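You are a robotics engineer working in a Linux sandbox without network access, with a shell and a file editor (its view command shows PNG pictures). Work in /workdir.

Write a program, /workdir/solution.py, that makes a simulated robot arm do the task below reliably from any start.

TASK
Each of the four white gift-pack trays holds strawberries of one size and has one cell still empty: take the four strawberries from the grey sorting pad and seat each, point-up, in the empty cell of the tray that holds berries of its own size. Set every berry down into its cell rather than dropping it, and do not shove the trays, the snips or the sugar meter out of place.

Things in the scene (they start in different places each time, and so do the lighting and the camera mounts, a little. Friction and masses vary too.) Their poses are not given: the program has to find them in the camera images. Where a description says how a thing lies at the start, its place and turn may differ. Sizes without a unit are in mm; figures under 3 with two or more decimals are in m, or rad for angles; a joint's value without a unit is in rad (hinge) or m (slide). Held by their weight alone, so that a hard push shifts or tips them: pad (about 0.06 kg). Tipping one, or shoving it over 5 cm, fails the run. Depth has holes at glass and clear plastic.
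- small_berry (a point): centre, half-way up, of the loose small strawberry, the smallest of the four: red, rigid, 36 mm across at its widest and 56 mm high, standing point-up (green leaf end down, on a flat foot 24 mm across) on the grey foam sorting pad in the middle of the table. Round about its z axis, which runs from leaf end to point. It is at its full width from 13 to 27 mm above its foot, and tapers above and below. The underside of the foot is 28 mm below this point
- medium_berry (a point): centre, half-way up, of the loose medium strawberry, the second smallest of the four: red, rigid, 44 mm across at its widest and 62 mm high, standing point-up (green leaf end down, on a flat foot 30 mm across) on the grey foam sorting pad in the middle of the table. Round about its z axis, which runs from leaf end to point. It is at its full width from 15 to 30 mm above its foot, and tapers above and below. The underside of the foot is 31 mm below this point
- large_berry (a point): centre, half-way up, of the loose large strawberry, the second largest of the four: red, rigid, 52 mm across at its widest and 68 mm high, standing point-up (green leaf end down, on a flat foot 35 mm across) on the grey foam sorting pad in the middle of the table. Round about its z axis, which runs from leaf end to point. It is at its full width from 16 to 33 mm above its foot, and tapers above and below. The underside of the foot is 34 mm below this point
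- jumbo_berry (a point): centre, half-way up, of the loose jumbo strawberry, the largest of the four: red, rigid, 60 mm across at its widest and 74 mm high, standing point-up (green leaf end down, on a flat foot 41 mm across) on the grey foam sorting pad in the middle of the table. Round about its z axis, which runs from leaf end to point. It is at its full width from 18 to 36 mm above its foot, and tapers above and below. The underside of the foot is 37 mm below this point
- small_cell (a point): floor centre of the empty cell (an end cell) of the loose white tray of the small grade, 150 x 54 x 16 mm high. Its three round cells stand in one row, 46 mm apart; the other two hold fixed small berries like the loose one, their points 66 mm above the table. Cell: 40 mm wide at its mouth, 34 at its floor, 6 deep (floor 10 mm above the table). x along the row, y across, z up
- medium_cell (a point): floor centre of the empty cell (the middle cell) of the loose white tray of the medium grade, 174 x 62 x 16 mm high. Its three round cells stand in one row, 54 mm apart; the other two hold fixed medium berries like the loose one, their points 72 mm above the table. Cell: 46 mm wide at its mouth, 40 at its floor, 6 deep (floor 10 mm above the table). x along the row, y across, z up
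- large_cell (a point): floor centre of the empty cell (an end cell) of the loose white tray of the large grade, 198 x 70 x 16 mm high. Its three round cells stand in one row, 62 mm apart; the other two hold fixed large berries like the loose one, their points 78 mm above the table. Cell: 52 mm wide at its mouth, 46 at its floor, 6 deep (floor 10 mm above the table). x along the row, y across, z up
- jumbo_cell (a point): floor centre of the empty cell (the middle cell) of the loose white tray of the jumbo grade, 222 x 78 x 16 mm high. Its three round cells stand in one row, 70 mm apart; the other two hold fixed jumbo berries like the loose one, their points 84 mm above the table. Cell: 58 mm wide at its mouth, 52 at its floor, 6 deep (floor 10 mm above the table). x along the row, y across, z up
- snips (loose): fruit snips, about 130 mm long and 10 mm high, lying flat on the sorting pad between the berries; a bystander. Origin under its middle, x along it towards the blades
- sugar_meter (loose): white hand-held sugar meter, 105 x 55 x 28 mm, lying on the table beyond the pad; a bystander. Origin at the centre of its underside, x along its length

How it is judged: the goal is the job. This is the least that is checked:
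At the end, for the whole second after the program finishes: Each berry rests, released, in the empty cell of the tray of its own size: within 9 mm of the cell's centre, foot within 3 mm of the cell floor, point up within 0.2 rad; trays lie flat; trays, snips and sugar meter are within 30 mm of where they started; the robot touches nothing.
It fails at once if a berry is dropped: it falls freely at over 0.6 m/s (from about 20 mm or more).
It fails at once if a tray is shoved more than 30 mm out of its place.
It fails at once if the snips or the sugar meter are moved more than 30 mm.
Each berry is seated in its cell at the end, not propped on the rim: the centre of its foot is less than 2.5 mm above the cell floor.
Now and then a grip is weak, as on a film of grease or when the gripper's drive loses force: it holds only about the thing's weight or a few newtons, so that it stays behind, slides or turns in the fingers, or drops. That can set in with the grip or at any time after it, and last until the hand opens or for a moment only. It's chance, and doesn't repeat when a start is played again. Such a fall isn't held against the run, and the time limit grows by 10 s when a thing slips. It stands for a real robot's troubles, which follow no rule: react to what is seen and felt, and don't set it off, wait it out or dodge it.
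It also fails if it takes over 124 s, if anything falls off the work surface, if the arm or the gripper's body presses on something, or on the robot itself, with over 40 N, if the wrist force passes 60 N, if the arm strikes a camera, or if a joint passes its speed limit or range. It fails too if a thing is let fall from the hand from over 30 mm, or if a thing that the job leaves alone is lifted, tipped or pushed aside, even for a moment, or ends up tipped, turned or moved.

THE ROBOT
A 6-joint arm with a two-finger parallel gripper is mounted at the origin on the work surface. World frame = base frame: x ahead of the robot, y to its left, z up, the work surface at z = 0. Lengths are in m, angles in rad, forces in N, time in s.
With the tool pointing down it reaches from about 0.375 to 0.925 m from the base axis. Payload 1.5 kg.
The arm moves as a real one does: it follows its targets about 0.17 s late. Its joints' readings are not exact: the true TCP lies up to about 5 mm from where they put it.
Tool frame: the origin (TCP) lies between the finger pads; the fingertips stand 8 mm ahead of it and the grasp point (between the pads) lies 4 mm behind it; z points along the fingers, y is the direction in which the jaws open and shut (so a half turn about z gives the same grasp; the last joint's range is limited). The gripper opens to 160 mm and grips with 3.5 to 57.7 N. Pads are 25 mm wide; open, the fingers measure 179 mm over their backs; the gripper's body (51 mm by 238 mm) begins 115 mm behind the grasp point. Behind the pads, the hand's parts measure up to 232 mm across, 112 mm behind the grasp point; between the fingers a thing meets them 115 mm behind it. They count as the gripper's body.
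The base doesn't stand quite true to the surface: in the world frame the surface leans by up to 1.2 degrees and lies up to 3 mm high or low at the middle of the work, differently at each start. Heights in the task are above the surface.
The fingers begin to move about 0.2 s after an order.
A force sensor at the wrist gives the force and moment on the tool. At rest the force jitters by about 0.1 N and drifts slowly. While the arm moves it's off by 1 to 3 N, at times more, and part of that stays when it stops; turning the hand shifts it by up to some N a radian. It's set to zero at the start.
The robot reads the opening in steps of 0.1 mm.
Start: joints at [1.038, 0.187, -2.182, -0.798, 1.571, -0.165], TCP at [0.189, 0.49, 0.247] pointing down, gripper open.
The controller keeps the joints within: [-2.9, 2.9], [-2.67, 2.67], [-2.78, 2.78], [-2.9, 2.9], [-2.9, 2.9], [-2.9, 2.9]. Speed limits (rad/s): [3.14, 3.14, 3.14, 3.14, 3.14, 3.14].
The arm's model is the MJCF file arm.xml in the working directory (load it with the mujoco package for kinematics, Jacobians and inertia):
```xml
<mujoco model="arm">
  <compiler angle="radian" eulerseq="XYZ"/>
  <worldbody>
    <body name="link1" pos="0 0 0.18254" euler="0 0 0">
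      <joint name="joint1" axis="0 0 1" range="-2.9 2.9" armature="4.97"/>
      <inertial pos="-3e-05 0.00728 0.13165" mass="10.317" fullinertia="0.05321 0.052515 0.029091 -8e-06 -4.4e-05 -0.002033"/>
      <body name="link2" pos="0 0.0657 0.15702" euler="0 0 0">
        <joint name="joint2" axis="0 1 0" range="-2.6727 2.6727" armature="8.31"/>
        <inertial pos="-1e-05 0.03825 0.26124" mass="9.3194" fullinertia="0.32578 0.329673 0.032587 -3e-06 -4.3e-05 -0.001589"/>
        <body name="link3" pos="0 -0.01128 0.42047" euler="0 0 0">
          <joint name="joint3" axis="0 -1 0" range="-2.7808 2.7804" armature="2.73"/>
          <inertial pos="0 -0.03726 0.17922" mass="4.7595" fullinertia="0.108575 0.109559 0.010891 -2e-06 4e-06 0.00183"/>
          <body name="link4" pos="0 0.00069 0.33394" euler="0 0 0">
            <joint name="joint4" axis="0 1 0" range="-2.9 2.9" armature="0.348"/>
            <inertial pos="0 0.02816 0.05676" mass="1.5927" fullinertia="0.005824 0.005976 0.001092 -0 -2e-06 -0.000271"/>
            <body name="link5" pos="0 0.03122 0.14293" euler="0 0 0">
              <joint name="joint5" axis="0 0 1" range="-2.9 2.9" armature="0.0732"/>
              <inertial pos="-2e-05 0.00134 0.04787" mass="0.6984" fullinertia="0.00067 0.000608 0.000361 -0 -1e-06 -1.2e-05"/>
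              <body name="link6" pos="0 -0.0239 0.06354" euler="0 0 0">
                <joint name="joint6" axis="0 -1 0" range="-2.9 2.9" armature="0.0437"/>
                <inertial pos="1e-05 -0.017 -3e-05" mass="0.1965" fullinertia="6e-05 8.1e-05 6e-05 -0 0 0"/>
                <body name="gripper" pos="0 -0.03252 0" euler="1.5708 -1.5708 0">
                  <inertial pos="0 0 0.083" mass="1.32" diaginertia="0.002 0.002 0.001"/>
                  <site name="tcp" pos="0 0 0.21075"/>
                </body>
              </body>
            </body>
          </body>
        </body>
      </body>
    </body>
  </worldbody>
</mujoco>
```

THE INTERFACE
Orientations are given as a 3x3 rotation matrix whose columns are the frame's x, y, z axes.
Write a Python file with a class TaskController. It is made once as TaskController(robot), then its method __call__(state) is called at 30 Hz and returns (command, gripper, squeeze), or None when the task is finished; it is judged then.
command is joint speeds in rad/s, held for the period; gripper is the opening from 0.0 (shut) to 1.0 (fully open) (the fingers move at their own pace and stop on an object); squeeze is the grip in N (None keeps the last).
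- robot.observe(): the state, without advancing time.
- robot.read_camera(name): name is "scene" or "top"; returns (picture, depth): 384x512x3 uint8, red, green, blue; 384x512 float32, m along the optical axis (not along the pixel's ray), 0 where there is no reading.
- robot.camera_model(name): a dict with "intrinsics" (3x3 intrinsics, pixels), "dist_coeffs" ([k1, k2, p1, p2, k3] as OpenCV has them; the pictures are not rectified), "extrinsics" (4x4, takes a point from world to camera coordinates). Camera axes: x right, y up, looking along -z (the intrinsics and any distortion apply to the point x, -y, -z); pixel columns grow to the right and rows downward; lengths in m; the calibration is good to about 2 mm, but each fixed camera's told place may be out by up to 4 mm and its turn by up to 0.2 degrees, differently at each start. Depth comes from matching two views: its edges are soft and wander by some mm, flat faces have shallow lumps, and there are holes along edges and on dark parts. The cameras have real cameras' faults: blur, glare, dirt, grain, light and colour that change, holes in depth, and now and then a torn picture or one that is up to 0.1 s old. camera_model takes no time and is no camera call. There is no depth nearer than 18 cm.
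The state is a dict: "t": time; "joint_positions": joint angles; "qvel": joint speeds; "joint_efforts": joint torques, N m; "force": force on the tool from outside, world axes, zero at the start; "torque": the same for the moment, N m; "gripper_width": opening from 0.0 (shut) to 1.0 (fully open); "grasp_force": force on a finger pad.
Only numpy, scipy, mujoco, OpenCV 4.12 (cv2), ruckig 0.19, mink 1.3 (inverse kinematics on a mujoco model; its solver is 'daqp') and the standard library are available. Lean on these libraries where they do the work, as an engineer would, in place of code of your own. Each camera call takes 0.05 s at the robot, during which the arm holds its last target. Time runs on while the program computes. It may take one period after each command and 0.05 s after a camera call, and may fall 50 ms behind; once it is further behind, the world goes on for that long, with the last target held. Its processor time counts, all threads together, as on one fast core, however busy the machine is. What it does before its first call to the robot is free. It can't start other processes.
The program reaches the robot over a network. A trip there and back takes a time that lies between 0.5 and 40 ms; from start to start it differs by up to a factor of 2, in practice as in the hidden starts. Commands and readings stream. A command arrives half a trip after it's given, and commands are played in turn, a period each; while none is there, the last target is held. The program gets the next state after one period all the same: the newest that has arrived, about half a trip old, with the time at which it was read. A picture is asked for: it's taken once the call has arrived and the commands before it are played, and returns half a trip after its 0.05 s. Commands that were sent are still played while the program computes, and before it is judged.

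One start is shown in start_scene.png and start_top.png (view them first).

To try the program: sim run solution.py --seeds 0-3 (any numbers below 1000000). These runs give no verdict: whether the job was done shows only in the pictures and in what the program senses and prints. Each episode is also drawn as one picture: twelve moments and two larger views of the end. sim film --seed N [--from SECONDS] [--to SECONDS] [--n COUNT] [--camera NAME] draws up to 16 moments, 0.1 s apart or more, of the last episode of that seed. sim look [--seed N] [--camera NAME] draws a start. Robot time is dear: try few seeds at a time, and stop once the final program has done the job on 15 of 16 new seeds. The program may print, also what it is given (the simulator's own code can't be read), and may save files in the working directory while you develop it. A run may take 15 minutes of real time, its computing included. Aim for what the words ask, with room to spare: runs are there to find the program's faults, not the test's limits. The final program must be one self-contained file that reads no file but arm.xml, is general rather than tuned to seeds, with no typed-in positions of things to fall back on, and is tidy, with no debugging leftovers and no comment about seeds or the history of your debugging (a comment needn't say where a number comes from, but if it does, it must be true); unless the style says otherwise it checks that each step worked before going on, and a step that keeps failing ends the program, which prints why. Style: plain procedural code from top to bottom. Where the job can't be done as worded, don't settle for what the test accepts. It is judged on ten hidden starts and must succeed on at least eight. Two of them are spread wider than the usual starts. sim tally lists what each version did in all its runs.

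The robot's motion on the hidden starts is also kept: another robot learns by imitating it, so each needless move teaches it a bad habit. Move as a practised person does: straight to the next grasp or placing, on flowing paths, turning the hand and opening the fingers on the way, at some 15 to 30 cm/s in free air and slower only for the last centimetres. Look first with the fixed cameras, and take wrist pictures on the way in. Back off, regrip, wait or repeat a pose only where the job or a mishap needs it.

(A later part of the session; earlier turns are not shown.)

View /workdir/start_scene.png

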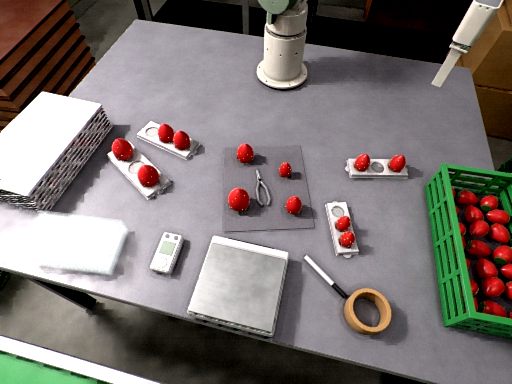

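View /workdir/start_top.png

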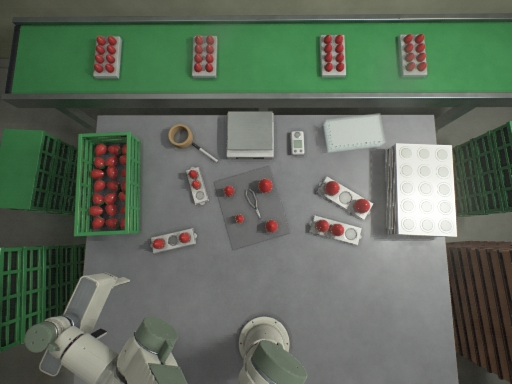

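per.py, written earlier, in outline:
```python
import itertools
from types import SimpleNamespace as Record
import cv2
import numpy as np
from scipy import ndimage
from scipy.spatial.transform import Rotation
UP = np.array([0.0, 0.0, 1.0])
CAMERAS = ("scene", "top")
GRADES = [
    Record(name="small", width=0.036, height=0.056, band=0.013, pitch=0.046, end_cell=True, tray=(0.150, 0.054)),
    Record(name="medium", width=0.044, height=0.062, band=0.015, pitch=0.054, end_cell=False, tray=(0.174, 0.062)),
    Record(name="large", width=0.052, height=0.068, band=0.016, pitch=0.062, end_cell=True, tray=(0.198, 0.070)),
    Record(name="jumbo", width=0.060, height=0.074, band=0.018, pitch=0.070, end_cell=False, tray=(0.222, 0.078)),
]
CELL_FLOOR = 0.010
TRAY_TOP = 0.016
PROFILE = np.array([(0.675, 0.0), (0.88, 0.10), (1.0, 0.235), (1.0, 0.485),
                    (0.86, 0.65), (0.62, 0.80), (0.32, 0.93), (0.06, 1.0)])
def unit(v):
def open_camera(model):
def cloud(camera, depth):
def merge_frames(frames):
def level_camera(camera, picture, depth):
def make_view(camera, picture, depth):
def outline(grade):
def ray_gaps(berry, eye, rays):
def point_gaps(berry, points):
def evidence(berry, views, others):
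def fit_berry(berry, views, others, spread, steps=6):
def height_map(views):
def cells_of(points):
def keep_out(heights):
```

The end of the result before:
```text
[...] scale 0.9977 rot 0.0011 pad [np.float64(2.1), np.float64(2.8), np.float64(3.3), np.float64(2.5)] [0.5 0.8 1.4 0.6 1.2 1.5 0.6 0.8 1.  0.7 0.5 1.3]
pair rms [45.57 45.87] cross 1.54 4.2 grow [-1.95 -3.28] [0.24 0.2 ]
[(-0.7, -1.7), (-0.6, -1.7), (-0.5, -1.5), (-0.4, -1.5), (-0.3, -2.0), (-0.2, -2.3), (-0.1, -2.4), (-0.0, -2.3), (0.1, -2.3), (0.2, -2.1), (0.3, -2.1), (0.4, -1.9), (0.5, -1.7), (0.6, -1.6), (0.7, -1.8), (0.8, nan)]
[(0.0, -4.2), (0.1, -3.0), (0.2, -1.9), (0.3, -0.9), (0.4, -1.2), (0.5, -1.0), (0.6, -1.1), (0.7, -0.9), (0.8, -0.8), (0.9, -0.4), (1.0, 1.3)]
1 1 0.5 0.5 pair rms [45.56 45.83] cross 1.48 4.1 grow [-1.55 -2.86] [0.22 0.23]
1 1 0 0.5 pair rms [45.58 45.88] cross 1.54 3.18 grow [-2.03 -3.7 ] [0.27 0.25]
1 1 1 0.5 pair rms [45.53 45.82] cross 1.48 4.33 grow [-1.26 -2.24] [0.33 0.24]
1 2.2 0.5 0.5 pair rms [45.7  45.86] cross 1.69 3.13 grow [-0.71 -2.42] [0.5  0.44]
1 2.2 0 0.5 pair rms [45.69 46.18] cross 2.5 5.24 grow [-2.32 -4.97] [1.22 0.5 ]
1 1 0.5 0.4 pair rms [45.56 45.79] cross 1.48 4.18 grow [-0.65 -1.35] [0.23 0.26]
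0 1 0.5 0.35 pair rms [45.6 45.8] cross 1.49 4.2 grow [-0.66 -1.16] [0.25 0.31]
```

```bash
cd /workdir; sed -i 's/LEV=0.5/LEV=0.32/' per.py; cat > exp_tail.py <<'E'

import mujoco, mink, ruckig, pickle
DT=1/30
def survey(robot):
    cams=[open_camera(robot.camera_model(n)) for n in CAMERAS]
    fr=[merge_frames([robot.read_camera(n) for _ in range(3)]) for n in CAMERAS]
    tables=[level_camera(c,*f) for c,f in zip(cams,fr)]
    V=[make_view(c,*f) for c,f in zip(cams,fr)]
    H=np.maximum(*height_map(V)); P=peaks(V,keep_out(H))[:12]
    B=[Record(grade=GRADES[1],centre=np.r_[p[:2],.038],axis=UP) for p in P]
    S=[.02,.02,.003,1e-4,1e-4,1e-4]
    for it in range(3):
        for i,b in enumerate(B):
            f=fit_berry(b,V[:1],B[:i]+B[i+1:],S,4);w=b.grade.width+2*f.grow[0]*1.1
            f.grade=min(GRADES,key=lambda g:abs(g.width-w));f.centre[2]=.008+f.grade.height/2;B[i]=f
    jobs=[]
    for g in GRADES:
        T=[b for b in B if b.grade is g];want=g.pitch*(1 if g.end_cell else 2)
        j=np.argmin([abs(np.linalg.norm((T[i-1].centre-T[i-2].centre)[:2])-want) for i in range(3)])
        for i in range(3): T[i].centre[2]=g.height/2+(.003 if i==j else .01)
        T=[fit_berry(b,V[:1],[o for o in B if o is not b],[.02,.02,1e-4,1e-4,1e-4,1e-4]) for b in T]
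        a,b=T[j-1].centre,T[j-2].centre;row=unit(a-b);mid=(a+b)/2
        if g.end_cell:
            c=[mid+s*1.5*g.pitch*row for s in(1,-1)];p=V[1].points[V[1].valid]
            mid=max(c,key=lambda c:np.median(p[np.linalg.norm(p[:,:2]-c[:2],axis=1)<g.pitch/2,2]))
        jobs.append((T[j],np.r_[mid[:2],.01],np.arctan2(row[1],row[0])))
    return jobs,tables[0],B
def profile(d,v,a,j):
    i=ruckig.InputParameter(1);i.target_position=[d];i.max_velocity=[v];i.max_acceleration=[a];i.max_jerk=[j]
    t=ruckig.Trajectory(1);ruckig.Ruckig(1).calculate(i,t);n=int(np.ceil(t.duration/DT))
    return np.array([t.at_time(t.duration*k/n)[0][0] for k in range(1,n+1)])/d
class TaskController:
    def __init__(s,robot):
        s.r=robot;s.m=mujoco.MjModel.from_xml_path('arm.xml');s.c=mink.Configuration(s.m);s.task=mink.FrameTask('tcp','site',1.,1.)
        s.g=s.job();s.log=[];s.pics=[];s.w=1.;s.f=12.;s.tag=''
    def __call__(s,st):
        s.st=st;return next(s.g,None)
    def fk(s,q):
        s.c.update(q);return np.linalg.inv(s.T)@s.c.get_transform_frame_to_world('tcp','site').as_matrix()
    def step(s,p):
        M=np.eye(4);M[:3,:3]=Rotation.from_euler('ZX',[p[3],np.pi]).as_matrix();M[:3,3]=p[:3]
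        s.task.set_target(mink.SE3.from_matrix(s.T@M));s.c.update(s.q)
        for _ in range(3): s.c.integrate_inplace(mink.solve_ik(s.c,[s.task],1.,'daqp',damping=1e-8,limits=[]),1.)
        q=s.c.q.copy();v=np.clip((q-s.q)/DT,-2,2);s.q=s.q+v*DT;s.p=np.array(p)
        s.log.append((s.tag,s.st,s.q.copy(),s.p.copy(),s.fk(s.st['joint_positions']),s.w));yield v,s.w,s.f
    def go(s,p,v=.28):
        p0=s.p.copy();d=np.array(p)-p0
        for k in profile(max(np.linalg.norm(d[:3]),abs(d[3])*.2,1e-4),v,.9,5): yield from s.step(p0+k*d)
    def wait(s,n):
        for _ in range(n): yield from s.step(s.p)
    def pic(s,tag,**k):
        f=[s.r.read_camera(n) for n in CAMERAS];st=s.r.observe();s.pics.append((tag,f,st,s.fk(st['joint_positions']),k))
    def job(s):
        jobs,s.T,B=survey(s.r);s.q=s.st['joint_positions'].copy();M=s.fk(s.q);s.p=np.r_[M[:3,3],np.arctan2(M[1,0],M[0,0])];print(s.p,M)
        near=lambda y,ref:y+np.pi*np.round((ref-y)/np.pi)
        y0=s.p[3]
        for b,cell,yaw in jobs[::-1]:
            g=b.grade;O=[o.centre[:2]-b.centre[:2] for o in B if 0.02<np.linalg.norm(o.centre-b.centre)]
            ys=np.arange(0,np.pi,.1);py=max(ys,key=lambda y:min(np.linalg.norm(o-sg*.05*np.array([-np.sin(y),np.cos(y)])) for o in O for sg in(1,-1)))
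            py=near(py,y0-1);yaw=near(yaw,y0-1);h=g.band+.002+.008
            s.tag='go';s.w=(g.width+.03)/.16
            yield from s.go([*b.centre[:2],.13,py]);yield from s.go([*b.centre[:2],.003+h,py]);s.tag='settle';yield from s.wait(10)
            s.pic('open',b=b);s.tag='close';s.w=0;yield from s.wait(30);s.pic('grip',b=b)
            s.tag='carry';yield from s.go([*b.centre[:2],.13,py]);yield from s.go([*cell[:2],.13,yaw]);yield from s.go([*cell[:2],.01+h+.03,yaw]);s.tag='hover';yield from s.wait(12)
            s.pic('hover',b=b,cell=cell);s.tag='down';z=s.p[2];f0=s.st['force'][2];k=0
            while s.st['force'][2]-f0<3 and z>h:
                z-=min(k*.0003,.04*DT if z>h+.02 else .012*DT);k+=1
                if z>h+.017:f0=s.st['force'][2]
                yield from s.step([*cell[:2],z,yaw])
            s.tag='touch';yield from s.wait(12);s.pic('touch',b=b,cell=cell);s.tag='open';s.w=(g.width+.025)/.16;yield from s.wait(20);s.tag='up';yield from s.go([*cell[:2],.13,yaw])
        yield from s.wait(8);s.pic('end')
        import time
        pickle.dump((s.log,s.pics,jobs,B,s.T,[s.r.camera_model(n) for n in CAMERAS]),open('/workdir/exp_%d.pkl'%(time.time()*1000%1e7),'wb'))
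E
cat per.py exp_tail.py > exp.py; sim run exp.py --seeds 1-1; ls . pics
```

```text
seed 1: ran (50.17 s, 0.28 s of it while the program computed)
  peaks (forces smoothed over 0.04 s; joint_speed as a share of its limit): {'wrist_N': 17.32, 'joint_speed': 0.54}
  printed:
    [0.18407912 0.48875764 0.23874594 1.2030907 ] [[ 3.59475209e-01  9.33069239e-01  1.26241317e-02  1.84079122e-01]
     [ 9.33154133e-01 -3.59428083e-01 -5.90052882e-03  4.88757636e-01]
     [-9.68134456e-04  1.39013546e-02 -9.99902903e-01  2.38745938e-01]
     [ 0.00000000e+00  0.00000000e+00  0.00000000e+00  1.00000000e+00]]
seed 1 drawn, picture: /workdir/pics/film_13_1.png
1 run
.:
B.pkl
arm.xml
common.py
data
exp.py
exp_4913149.pkl
exp_tail.py
grab.py
per.py
pics
start_scene.png
start_top.png
t1.py
t2.py
t3.py
v.py
v2.py
v3.py

pics:
all_scene.png
all_top.png
film_13_1.png
z.png
z2.png
```

```bash
cd /workdir; python -c "import matplotlib" ; cat > e1.py <<'E'
import pickle,glob,numpy as np,cv2
np.set_printoptions(precision=2,suppress=True,linewidth=200)
log,pics,jobs,B,T,ms=pickle.load(open(sorted(glob.glob('exp_*.pkl'))[0],'rb'))
rows=[]
for tag,f,st,M,k in pics[:16]:
    r=[]
    for (im,dep),m,R in zip(f,ms,(55,45)):
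        p=m['extrinsics']@T@np.r_[M[:3,3]+[0,0,.04],1];u=m['intrinsics']@[p[0],-p[1],-p[2]];u=u[:2]/u[2]
        r.append(cv2.resize(cv2.getRectSubPix(im,(2*R,2*R),tuple(u.round()))[:,:,::-1],(250,250),interpolation=cv2.INTER_CUBIC))
    rows.append(np.hstack(r))
cv2.imwrite('pics/z.png',np.vstack([np.hstack(rows[i:i+4]) for i in range(0,16,4)]))
last=None;n=0
for i,(tag,st,q,p,M,w) in enumerate(log):
    if tag=='open' and last!='open': n+=1
    last=tag
    if n==0 and (tag in('settle','close','hover','down','touch') and i%2==0 or i%8==0) or n==1 and tag=='open' or tag=='touch' and i%3==0: print(tag,round(st['t'],2),p[:3]*1000,(M[:3,3]-p[:3])*1000,st['force'],st['torque']*10,round(st['gripper_width']*160,1),round(st['grasp_force'],1))
E
python e1.py
```

View /workdir/pics/z.png

View /workdir/pics/film_13_1.png

```text
go 0.0 [184.1  488.74 238.74] [-0.02  0.02  0.01] [0. 0. 0.] [0.14 0.09 0.05] 160.0 0.0
go 0.83 [199.42 474.98 234.94] [-13.18  13.9    4.85] [-0.88  0.82  0.34] [ 0.49  0.34 -0.08] 154.5 0.0
go 1.1 [249.67 429.85 222.46] [-36.26  34.94  10.58] [-1.79  0.63 -0.05] [ 0.34  0.44 -0.22] 102.8 0.0
go 1.37 [304.21 380.86 208.92] [-38.44  37.49  12.06] [0.5  0.65 1.16] [-0.22 -0.19  0.  ] 90.0 0.0
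go 1.63 [358.74 331.88 195.38] [-38.18  37.44  12.32] [-1.    0.94 -0.94] [-0.15 -0.25  0.03] 90.0 0.0
go 1.9 [413.28 282.9  181.83] [-38.48  36.97  11.94] [-0.07  0.26  1.13] [-0.2   0.05 -0.  ] 90.0 0.0
go 2.17 [467.82 233.92 168.29] [-38.81  36.63  11.52] [ 0.4   0.55 -0.79] [-0.19 -0.28 -0.05] 90.0 0.0
go 2.43 [522.36 184.93 154.75] [-38.9   36.42  11.23] [-1.23 -1.47 -0.08] [-0.1  -0.05  0.2 ] 90.0 0.0
go 2.7 [576.88 135.96 141.21] [-38.45  36.23  11.33] [-0.59 -1.34  1.  ] [-0.18 -0.24  0.04] 90.0 0.0
go 2.97 [617.18  99.76 131.2 ] [-25.83  23.95   7.35] [-1.17 -0.82 -0.07] [-0.39 -0.6   0.02] 90.0 0.0
go 3.23 [622.03  95.41 129.78] [-2.09  1.66  1.03] [ 0.13 -0.84 -0.85] [-0.73 -0.67  0.11] 90.0 0.0
go 3.5 [622.03  95.41 104.98] [ 1.61  0.79 23.86] [-1.36 -0.27  0.3 ] [-0.3   0.34 -0.09] 90.0 0.0
go 3.77 [622.03  95.41  50.02] [ 2.62  0.49 41.36] [-0.47  0.01 -0.06] [-0.18 -0.2  -0.02] 90.0 0.0
go 4.03 [622.03  95.41  31.03] [-0.12  0.26  9.83] [-0.94  0.16 -1.7 ] [-0.2  -0.18 -0.08] 90.0 0.0
settle 4.1 [622.03  95.41  31.  ] [-0.73  0.23  3.81] [-1.34 -0.39 -1.66] [-0.21  0.22  0.09] 90.0 0.0
settle 4.17 [622.03  95.41  31.  ] [-0.04  0.16  1.74] [-1.16 -0.44 -0.88] [-0.25  0.09 -0.17] 90.0 0.0
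settle 4.23 [622.03  95.41  31.  ] [1.31 0.14 1.98] [-0.56 -0.87 -0.26] [-0.25 -0.29  0.05] 90.0 0.0
settle 4.3 [622.03  95.41  31.  ] [2.23 0.1  2.62] [-0.7  -0.34  0.15] [-0.21 -0.2   0.01] 90.0 0.0
settle 4.37 [622.03  95.41  31.  ] [2.43 0.04 2.73] [-0.86 -0.53  0.23] [-0.23 -0.03 -0.11] 90.0 0.0
close 4.43 [622.03  95.41  31.  ] [2.39 0.02 2.61] [-0.92 -0.45  0.03] [-0.28 -0.11 -0.13] 90.0 0.0
close 4.62 [622.03  95.41  31.  ] [ 2.13 -0.07  1.96] [-0.83 -0.5  -0.08] [-0.06 -0.06  0.04] 90.0 0.0
close 4.68 [622.03  95.41  31.  ] [ 2.05 -0.08  1.77] [-0.75 -0.3  -0.12] [-0.15  0.02  0.12] 90.0 0.0
close 4.75 [622.03  95.41  31.  ] [ 2.   -0.11  1.64] [-0.79 -0.23  0.01] [-0.17 -0.19  0.07] 90.0 0.0
close 4.82 [622.03  95.41  31.  ] [ 1.97 -0.1   1.57] [-0.87 -0.19 -0.1 ] [-0.12  0.06  0.01] 84.3 0.0
close 4.88 [622.03  95.41  31.  ] [ 1.94 -0.13  1.5 ] [-0.96 -0.49 -0.17] [-0.04  0.07 -0.08] 72.7 0.0
close 4.95 [622.03  95.41  31.  ] [ 1.92 -0.07  1.47] [-1.68 -0.53  0.19] [ 0.22  1.19 -0.  ] 59.8 1.3
close 5.02 [622.03  95.41  31.  ] [ 1.92 -0.1   1.44] [-1.   -0.39 -0.03] [0.01 0.22 0.15] 59.4 12.0
close 5.08 [622.03  95.41  31.  ] [ 1.93 -0.07  1.47] [-1.13 -0.18  0.26] [ 0.12  0.45 -0.14] 59.4 12.0
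close 5.15 [622.03  95.41  31.  ] [ 1.92 -0.08  1.45] [-1.09 -0.37  0.47] [ 0.24  0.62 -0.03] 59.4 12.0
close 5.22 [622.03  95.41  31.  ] [ 1.9  -0.08  1.42] [-1.17 -0.34  0.47] [ 0.25  0.63 -0.03] 59.4 12.0
close 5.28 [622.03  95.41  31.  ] [ 1.91 -0.09  1.45] [-1.08 -0.24  0.27] [0.09 0.34 0.17] 59.4 12.0
close 5.35 [622.03  95.41  31.  ] [ 1.9  -0.08  1.45] [-0.71 -0.31  0.14] [ 0.19 -0.24  0.24] 59.4 12.0
close 5.42 [622.03  95.41  31.  ] [ 1.93 -0.08  1.47] [-0.58 -0.26  0.22] [ 0.32 -0.38 -0.11] 59.4 12.0
close 5.48 [622.03  95.41  31.  ] [ 1.91 -0.09  1.46] [-0.61 -0.07  0.18] [ 0.47 -0.5   0.08] 59.4 12.0
carry 5.87 [622.03  95.41  40.4 ] [ 1.8  -0.11 -7.96] [-0.04 -0.19  0.41] [ 0.35 -0.94 -0.1 ] 59.4 12.0
carry 6.13 [622.03  95.41  91.41] [  0.3   -0.3  -38.82] [-0.17 -0.   -1.92] [-0.26 -0.19  0.24] 59.4 12.0
carry 6.4 [622.03  95.41 128.23] [  1.48  -0.1  -21.71] [-0.62  0.59  0.4 ] [-0.28 -0.03 -0.02] 59.4 12.0
carry 6.67 [621.95  96.75 130.  ] [ 1.51 -1.44  0.25] [-0.98 -0.65 -0.03] [-0.18  0.    0.06] 59.4 12.0
carry 6.93 [620.21 125.33 130.  ] [  2.69 -25.46   0.33] [-2.12 -1.25 -0.88] [-0.89 -0.17  0.09] 59.4 12.0
carry 7.2 [617.12 176.31 130.  ] [  3.81 -39.19   0.79] [-3.35 -0.56 -1.55] [-0.35 -0.06  0.11] 59.4 12.0
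carry 7.47 [614.06 226.58 130.  ] [  3.78 -38.3    0.64] [-3.2  -1.76  0.8 ] [-0.17  0.08 -0.06] 59.4 12.0
carry 7.73 [612.62 250.22 130.  ] [  2.17 -15.68   0.44] [-6.21 -0.07  0.48] [ 0.76  0.32 -0.34] 59.4 12.0
carry 8.0 [612.59 250.78 126.6 ] [ 1.15 -1.45  3.71] [-6.12  0.43 -0.42] [ 0.23  0.37 -0.32] 59.4 12.0
carry 8.27 [612.59 250.78  91.  ] [ 3.75  0.14 30.55] [-6.07  0.24  0.75] [ 0.06 -0.11 -0.42] 59.4 12.0
carry 8.53 [612.59 250.78  68.22] [ 0.72 -0.47 12.77] [-6.46  0.3  -1.53] [-0.06  0.09 -0.18] 59.4 12.0
hover 8.67 [612.59 250.78  68.  ] [ 0.42 -0.4   2.47] [-6.54  0.33 -1.84] [-0.06  0.35 -0.4 ] 59.4 12.0
hover 8.73 [612.59 250.78  68.  ] [ 1.17 -0.04  1.73] [-5.78  0.06 -1.34] [ 0.15  0.08 -0.43] 59.4 12.0
hover 8.8 [612.59 250.78  68.  ] [1.9  0.25 2.13] [-6.04  0.14 -0.84] [-0.04  0.15 -0.36] 59.4 12.0
hover 8.87 [612.59 250.78  68.  ] [2.24 0.41 2.48] [-6.24  0.12 -0.35] [-0.02  0.1  -0.16] 59.4 12.0
hover 8.93 [612.59 250.78  68.  ] [2.24 0.45 2.44] [-6.31  0.12 -0.79] [-0.05  0.2  -0.46] 59.4 12.0
hover 9.0 [612.59 250.78  68.  ] [2.26 0.48 2.41] [-6.03  0.1  -0.43] [-0.03  0.12 -0.43] 59.4 12.0
down 9.19 [612.59 250.78  67.7 ] [1.8  0.34 1.98] [-6.    0.08 -0.54] [-0.11  0.08 -0.4 ] 59.4 12.0
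down 9.26 [612.59 250.78  66.2 ] [1.74 0.32 3.33] [-6.03  0.21 -0.46] [-0.08  0.25 -0.34] 59.4 12.0
down 9.32 [612.59 250.78  63.67] [1.81 0.35 5.75] [-6.28  0.16 -0.41] [-0.16  0.18 -0.41] 59.4 12.0
down 9.39 [612.59 250.78  61.  ] [2.08 0.42 7.91] [-6.26  0.18 -0.45] [-0.07  0.19 -0.3 ] 59.4 12.0
down 9.46 [612.59 250.78  58.33] [2.09 0.42 8.92] [-6.07  0.37 -0.74] [ 0.14  0.3  -0.51] 59.4 12.0
down 9.53 [612.59 250.78  55.67] [1.85 0.33 8.99] [-6.35  0.15 -0.72] [-0.12  0.29 -0.36] 59.4 12.0
down 9.59 [612.59 250.78  53.  ] [1.55 0.25 8.78] [-6.18  0.42 -0.36] [-0.11  0.28 -0.29] 59.4 12.0
down 9.66 [612.59 250.78  50.33] [1.42 0.19 8.64] [-6.2  -0.22 -0.59] [-0.16  0.16 -0.31] 59.4 12.0
down 9.72 [612.59 250.78  47.67] [1.39 0.17 8.64] [-5.72 -0.18 -0.75] [ 0.11  0.27 -0.44] 59.4 12.0
down 9.79 [612.59 250.78  46.87] [1.36 0.2  6.81] [-6.06 -0.29 -0.05] [ 0.05  0.12 -0.51] 59.4 12.0
down 9.86 [612.59 250.78  46.07] [1.2  0.11 4.92] [-5.77  0.1  -0.63] [ 0.01  0.11 -0.36] 59.4 12.0
down 9.93 [612.59 250.78  45.27] [ 0.87 -0.02  3.53] [-6.4   0.15 -1.18] [-0.27  0.36 -0.22] 59.4 12.0
down 9.99 [612.59 250.78  44.47] [0.95 0.03 3.21] [-6.24  0.14 -1.11] [-0.07  0.27 -0.38] 59.4 12.0
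down 10.06 [612.59 250.78  43.67] [1.2  0.13 3.43] [-5.8   0.24 -0.48] [ 0.01  0.24 -0.19] 59.4 12.0
down 10.12 [612.59 250.78  42.87] [1.2  0.24 3.51] [-5.94  0.24 -0.31] [-0.07  0.3  -0.33] 59.4 12.0
down 10.19 [612.59 250.78  42.07] [1.32 0.27 3.6 ] [-5.89  0.47 -0.41] [-0.1   0.47 -0.31] 59.4 12.0
down 10.26 [612.59 250.78  41.27] [1.47 0.34 3.69] [-5.72  0.16 -0.44] [-0.21  0.1  -0.4 ] 59.4 12.0
down 10.32 [612.59 250.78  40.47] [1.53 0.34 3.7 ] [-5.76 -0.07 -0.41] [ 0.07  0.29 -0.34] 59.4 12.0
down 10.39 [612.59 250.78  39.67] [1.56 0.32 3.65] [-5.98  0.12 -0.71] [ 0.06  0.31 -0.5 ] 59.4 12.0
down 10.46 [612.59 250.78  38.87] [1.57 0.3  3.63] [-5.98  0.27 -0.49] [-0.01  0.29 -0.4 ] 59.4 12.0
down 10.53 [612.59 250.78  38.07] [1.6  0.28 3.63] [-6.19  0.03 -0.61] [-0.05  0.22 -0.44] 59.4 12.0
down 10.59 [612.59 250.78  37.27] [1.6  0.35 3.63] [-5.86  0.24 -0.81] [-0.05  0.08 -0.4 ] 59.4 12.0
down 10.66 [612.59 250.78  36.47] [1.6  0.32 3.6 ] [-6.1   0.23 -0.49] [-0.11  0.29 -0.24] 59.4 12.0
down 10.72 [612.59 250.78  35.67] [1.58 0.41 3.62] [-6.48  0.19 -0.3 ] [ 0.43  1.13 -0.32] 59.4 12.0
down 10.79 [612.59 250.78  34.87] [1.62 0.72 3.8 ] [-7.04  0.88  1.14] [ 1.17  2.44 -0.3 ] 59.4 12.0
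touch 10.82 [612.59 250.78  34.87] [1.73 0.77 3.53] [-7.65  0.94  2.26] [ 1.03  3.02 -0.35] 59.4 12.0
touch 10.86 [612.59 250.78  34.87] [2.02 0.75 3.43] [-7.97  0.66  4.35] [ 0.06  5.03 -0.31] 59.4 12.0
touch 10.93 [612.59 250.78  34.87] [2.79 0.78 3.44] [-8.27 -0.07  7.35] [-1.39  7.01 -0.51] 59.4 12.1
touch 10.99 [612.59 250.78  34.87] [3.18 0.83 3.42] [-8.53 -0.31  8.48] [-2.18  7.6  -0.19] 59.4 12.1
touch 11.03 [612.59 250.78  34.87] [3.28 0.82 3.39] [-8.76 -0.11  8.69] [-2.02  7.67 -0.3 ] 59.4 12.1
touch 11.06 [612.59 250.78  34.87] [3.35 0.84 3.4 ] [-8.98 -0.14  8.74] [-2.2   7.87 -0.28] 59.4 12.1
touch 11.12 [612.59 250.78  34.87] [3.41 0.87 3.42] [-8.73 -0.11  8.78] [-2.19  7.9  -0.35] 59.4 12.1
touch 11.19 [612.59 250.78  34.87] [3.43 0.88 3.42] [-8.87 -0.04  8.78] [-2.24  7.91 -0.5 ] 59.4 12.1
open 11.22 [612.59 250.78  34.87] [3.45 0.87 3.43] [-8.9  -0.27  8.7 ] [-2.09  7.92 -0.27] 59.4 12.1
open 11.38 [612.59 250.78  34.87] [3.44 0.85 3.42] [-8.62 -0.16  8.85] [-2.26  8.   -0.35] 59.4 12.1
open 11.41 [612.59 250.78  34.87] [3.43 0.85 3.39] [-8.8  -0.26  8.55] [-2.54  8.15 -0.33] 59.4 12.1
open 11.44 [612.59 250.78  34.87] [3.42 0.89 3.4 ] [-8.79 -0.37  8.81] [-2.35  7.84 -0.43] 59.4 12.1
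open 11.47 [612.59 250.78  34.87] [3.43 0.88 3.4 ] [-8.98 -0.33  8.78] [-2.31  7.88 -0.45] 59.4 12.1
open 11.51 [612.59 250.78  34.87] [3.45 0.85 3.42] [-8.84 -0.25  8.76] [-2.45  8.07 -0.42] 59.4 12.1
open 11.54 [612.59 250.78  34.87] [3.43 0.86 3.41] [-9.01 -0.09  8.78] [-2.27  7.82 -0.33] 59.4 12.1
open 11.57 [612.59 250.78  34.87] [3.24 0.88 3.14] [-5.67  0.62  0.85] [ 0.64 -0.09 -0.52] 60.9 0.0
open 11.61 [612.59 250.78  34.87] [2.67 0.56 2.33] [-6.32  0.12  0.13] [-0.01 -0.06 -0.39] 65.0 0.0
open 11.64 [612.59 250.78  34.87] [1.98 0.3  1.54] [-6.76 -0.55 -0.79] [-0.59  0.88 -0.42] 70.4 0.0
open 11.68 [612.59 250.78  34.87] [2.02 0.34 1.36] [-6.25 -0.31 -0.67] [-0.44  0.46 -0.34] 76.6 0.0
open 11.71 [612.59 250.78  34.87] [2.38 0.51 1.63] [-5.69  0.08  0.17] [-0.05  0.02 -0.43] 80.8 0.0
open 11.74 [612.59 250.78  34.87] [2.4  0.54 1.72] [-5.73  0.2   0.5 ] [ 0.01  0.04 -0.34] 83.0 0.0
open 11.78 [612.59 250.78  34.87] [2.28 0.47 1.6 ] [-5.9   0.25  0.1 ] [-0.1   0.14 -0.38] 83.9 0.0
open 11.81 [612.59 250.78  34.87] [2.16 0.39 1.41] [-6.13  0.17 -0.28] [-0.09  0.25 -0.42] 84.5 0.0
open 11.84 [612.59 250.78  34.87] [2.04 0.34 1.32] [-6.29 -0.31  0.02] [-0.32  0.5  -0.37] 84.8 0.0
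open 11.88 [612.59 250.78  34.87] [2.1  0.41 1.42] [-6.18  0.06  0.14] [ 0.01  0.36 -0.39] 84.9 0.0
open 11.91 [612.59 250.78  34.87] [2.22 0.49 1.52] [-5.92  0.3   0.37] [ 0.03  0.19 -0.59] 84.9 0.0
open 11.94 [612.59 250.78  34.87] [2.19 0.45 1.5 ] [-5.96  0.02  0.22] [ 0.1   0.44 -0.47] 85.0 0.0
open 11.97 [612.59 250.78  34.87] [2.09 0.39 1.38] [-6.07 -0.22  0.08] [-0.12  0.29 -0.35] 85.0 0.0
touch 22.8 [372.15 304.51  31.67] [1.75 1.08 3.62] [-2.32 -0.66  6.41] [-1.67  6.02  0.04] 51.5 12.0
touch 22.9 [372.15 304.51  31.67] [2.78 1.41 3.53] [-2.84 -2.21 13.28] [-4.9   9.16  0.47] 51.5 12.1
touch 23.0 [372.15 304.51  31.67] [3.32 1.61 3.51] [-3.6  -2.76 15.96] [-6.1  10.57  0.78] 51.5 12.1
touch 23.1 [372.15 304.51  31.67] [3.44 1.66 3.52] [-3.93 -2.92 16.39] [-6.38 11.09  0.78] 51.5 12.1
touch 34.38 [ 591.6  -227.72   33.47] [ 1.81 -1.14  3.37] [-7.37  0.49  1.98] [ 0.75  1.63 -0.26] 43.2 12.0
touch 34.48 [ 591.6  -227.72   33.47] [ 2.7  -1.59  3.33] [-8.7   1.94  8.33] [ 3.11  5.73 -0.47] 43.2 12.1
touch 34.58 [ 591.6  -227.72   33.47] [ 3.   -1.71  3.31] [-8.99  1.95  9.12] [ 3.39  5.92 -0.64] 43.2 12.1
touch 34.67 [ 591.6  -227.72   33.47] [ 3.06 -1.78  3.33] [-9.24  1.96  9.28] [ 3.41  6.33 -0.58] 43.2 12.1
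touch 46.34 [ 532.91 -395.84   27.07] [ 1.17 -1.4   3.35] [-3.78 -0.47  3.65] [ 1.14  1.5  -0.04] 34.8 12.1
touch 46.44 [ 532.91 -395.84   27.07] [ 1.91 -2.    3.35] [-4.83  0.87  8.05] [ 4.22  4.83 -0.05] 34.8 12.0
touch 46.54 [ 532.91 -395.84   27.07] [ 2.27 -2.35  3.3 ] [-5.04  0.98  9.74] [ 5.36  5.74 -0.18] 34.8 12.0
touch 46.64 [ 532.91 -395.84   27.07] [ 2.39 -2.43  3.31] [-4.93  0.62  9.6 ] [5.04 5.66 0.13] 34.8 12.0
Traceback (most recent call last):
  File "<string>", line 1, in <module>
    import matplotlib
ModuleNotFoundError: No module named 'matplotlib'
```

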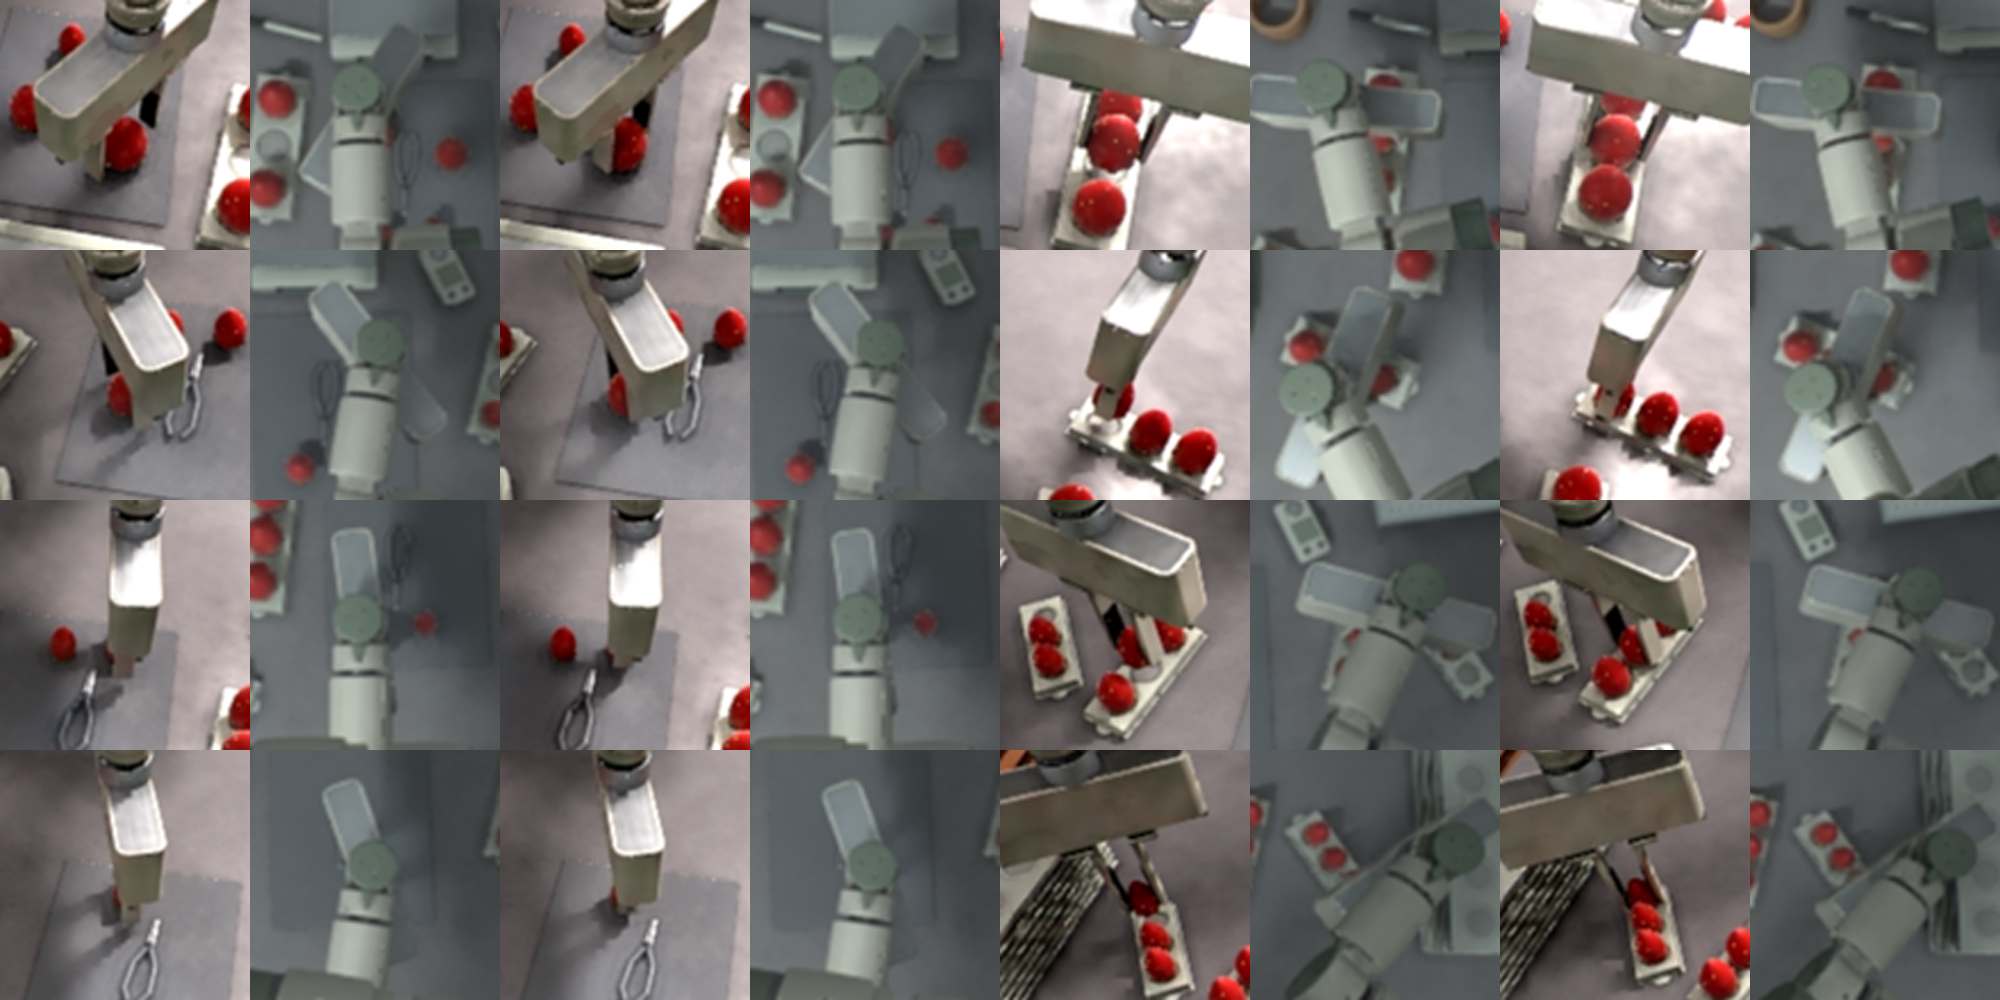

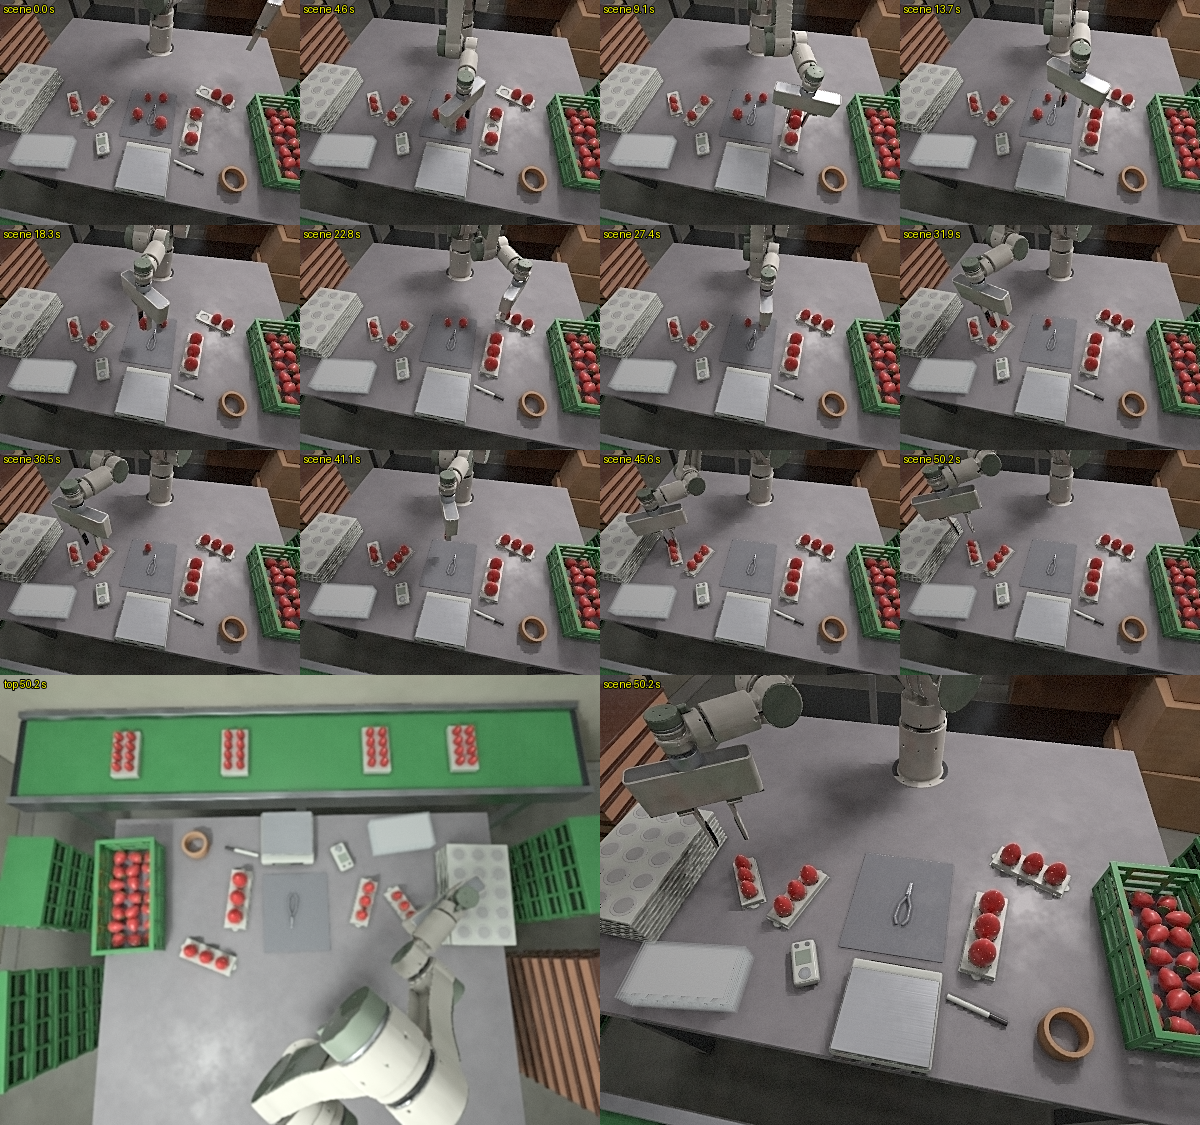

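```bash
cd /workdir; cat > e2.py <<'E'
import pickle,glob
from per import *
np.set_printoptions(precision=1,suppress=True,linewidth=200)
log,pics,jobs,B,T,ms=pickle.load(open(sorted(glob.glob('exp_*.pkl'))[0],'rb'))
cam=open_camera(ms[0]);cam.pose=np.linalg.inv(T)@cam.pose
A=np.zeros((900,1800,3),np.uint8)
for tag,f,st,M,k in pics:
    P=cloud(cam,f[0][1])
    n=unit(np.cross(cv2.Sobel(P,-1,0,1,ksize=5),cv2.Sobel(P,-1,1,0,ksize=5)))
    ok=(f[0][1]>0)&(P[...,2]>.02);L=(P[ok]-M[:3,3])@M[:3,:3];n=n[ok]@M[:3,:3]
    k=(abs(L[:,0])<.05)&(abs(L[:,1])<.14)&(L[:,2]>-.26)&(L[:,2]<.02);L=L[k];n=n[k]
    col=(abs(n)*255).astype(np.uint8);good=abs(n).max(1)>.9
    A[((L[good,2]+.27)*3000).astype(int),((L[good,1]+.15)*3000).astype(int)]=col[good]
    A[((L[good,2]+.27)*3000).astype(int),((L[good,0]+.36)*3000).astype(int)]=col[good]
    w=st['gripper_width']*.08;g=good&(L[:,2]>-.125)
    A[((L[g,2]+.27)*3000).astype(int),np.clip((abs(L[g,1])-w+.48)*3000,0,1799).astype(int)]=col[g]
    eye=(cam.pose[:3,3]-M[:3,3])@M[:3,:3];s=np.sign(eye)
    side=L[(abs(n[:,0])>.9)&(abs(L[:,1])<.1)&(abs(L[:,2]+.15)<.02)&(abs(L[:,0]*s[0]-.0255)<.012),0]
    end=L[(abs(n[:,1])>.9)&(abs(L[:,0])<.018)&(abs(L[:,2]+.15)<.02)&(abs(L[:,1]*s[1]-.119)<.012),1]
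    top=L[(abs(n[:,2])>.9)&(abs(L[:,0])<.018)&(abs(L[:,1])>.055)&(abs(L[:,1])<.105)&(abs(L[:,2]+.19)<.02),2]
    e=np.array([np.median(side)-s[0]*.0255,np.median(end)-s[1]*.119,np.median(top)+.19])
    print(tag,len(side),len(end),len(top),e*1000,M[:3,:3]@np.nan_to_num(e)*1000,unit(eye))
cv2.imwrite('pics/z.png',cv2.dilate(A,np.ones((2,2))))
E
python e2.py 2>/dev/null
```

View /workdir/pics/z.png

```text
open 317 52 425 [ -2.   -2.1 -17.3] [-3.  -0.5 17.2] [ 0.3  0.4 -0.9]
grip 368 73 445 [ -1.9  -2.9 -16.6] [-3.5 -0.  16.6] [ 0.3  0.4 -0.9]
hover 948 10 530 [ -0.7  -2.4 -17.3] [-0.5  2.5 17.3] [ 0.6  0.1 -0.8]
touch 801 10 503 [ -1.   -0.7 -16.5] [-1.1  0.8 16.5] [ 0.5  0.1 -0.8]
open 115 89 258 [ -2.1   1.8 -16.9] [-2.9  0.7 16.9] [ 0.2 -0.5 -0.8]
grip 127 75 264 [ -2.1   1.3 -16.6] [-2.4  0.9 16.6] [ 0.2 -0.5 -0.8]
hover 48 118 217 [ -3.1   1.7 -17.7] [ 0.2 -3.6 17.7] [ 0.1  0.7 -0.7]
touch 29 90 179 [ -3.   -1.2 -17.2] [-2.5 -2.4 17.1] [ 0.1  0.7 -0.7]
open 5 80 210 [  3.8   0.3 -17.1] [-0.3  3.8 17.1] [-0.   0.6 -0.8]
grip 7 92 195 [  1.3  -1.1 -17.3] [-1.4  1.1 17.3] [-0.   0.6 -0.8]
hover 498 38 397 [ -0.8   0.9 -16.7] [-1.1 -0.6 16.7] [ 0.4 -0.5 -0.8]
touch 375 46 344 [ -2.   -3.2 -15.5] [-1.1  3.7 15.4] [ 0.4 -0.5 -0.8]
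open 15 118 203 [ -2.3   1.5 -16.7] [-2.3  1.7 16.7] [ 0.1 -0.6 -0.8]
grip 10 86 193 [ -3.7   2.1 -16.4] [-3.3  2.9 16.4] [ 0.1 -0.6 -0.8]
hover 897 12 214 [  0.1   2.8 -15.7] [ 1.5 -2.3 15.7] [ 0.7 -0.2 -0.7]
touch 742 10 253 [ -0.    4.2 -15.4] [ 2.1 -3.5 15.4] [ 0.7 -0.1 -0.7]
end 1060 11 266 [ -0.1   5.4 -14.5] [ 2.7 -4.6 14.5] [ 0.7 -0.2 -0.7]
```

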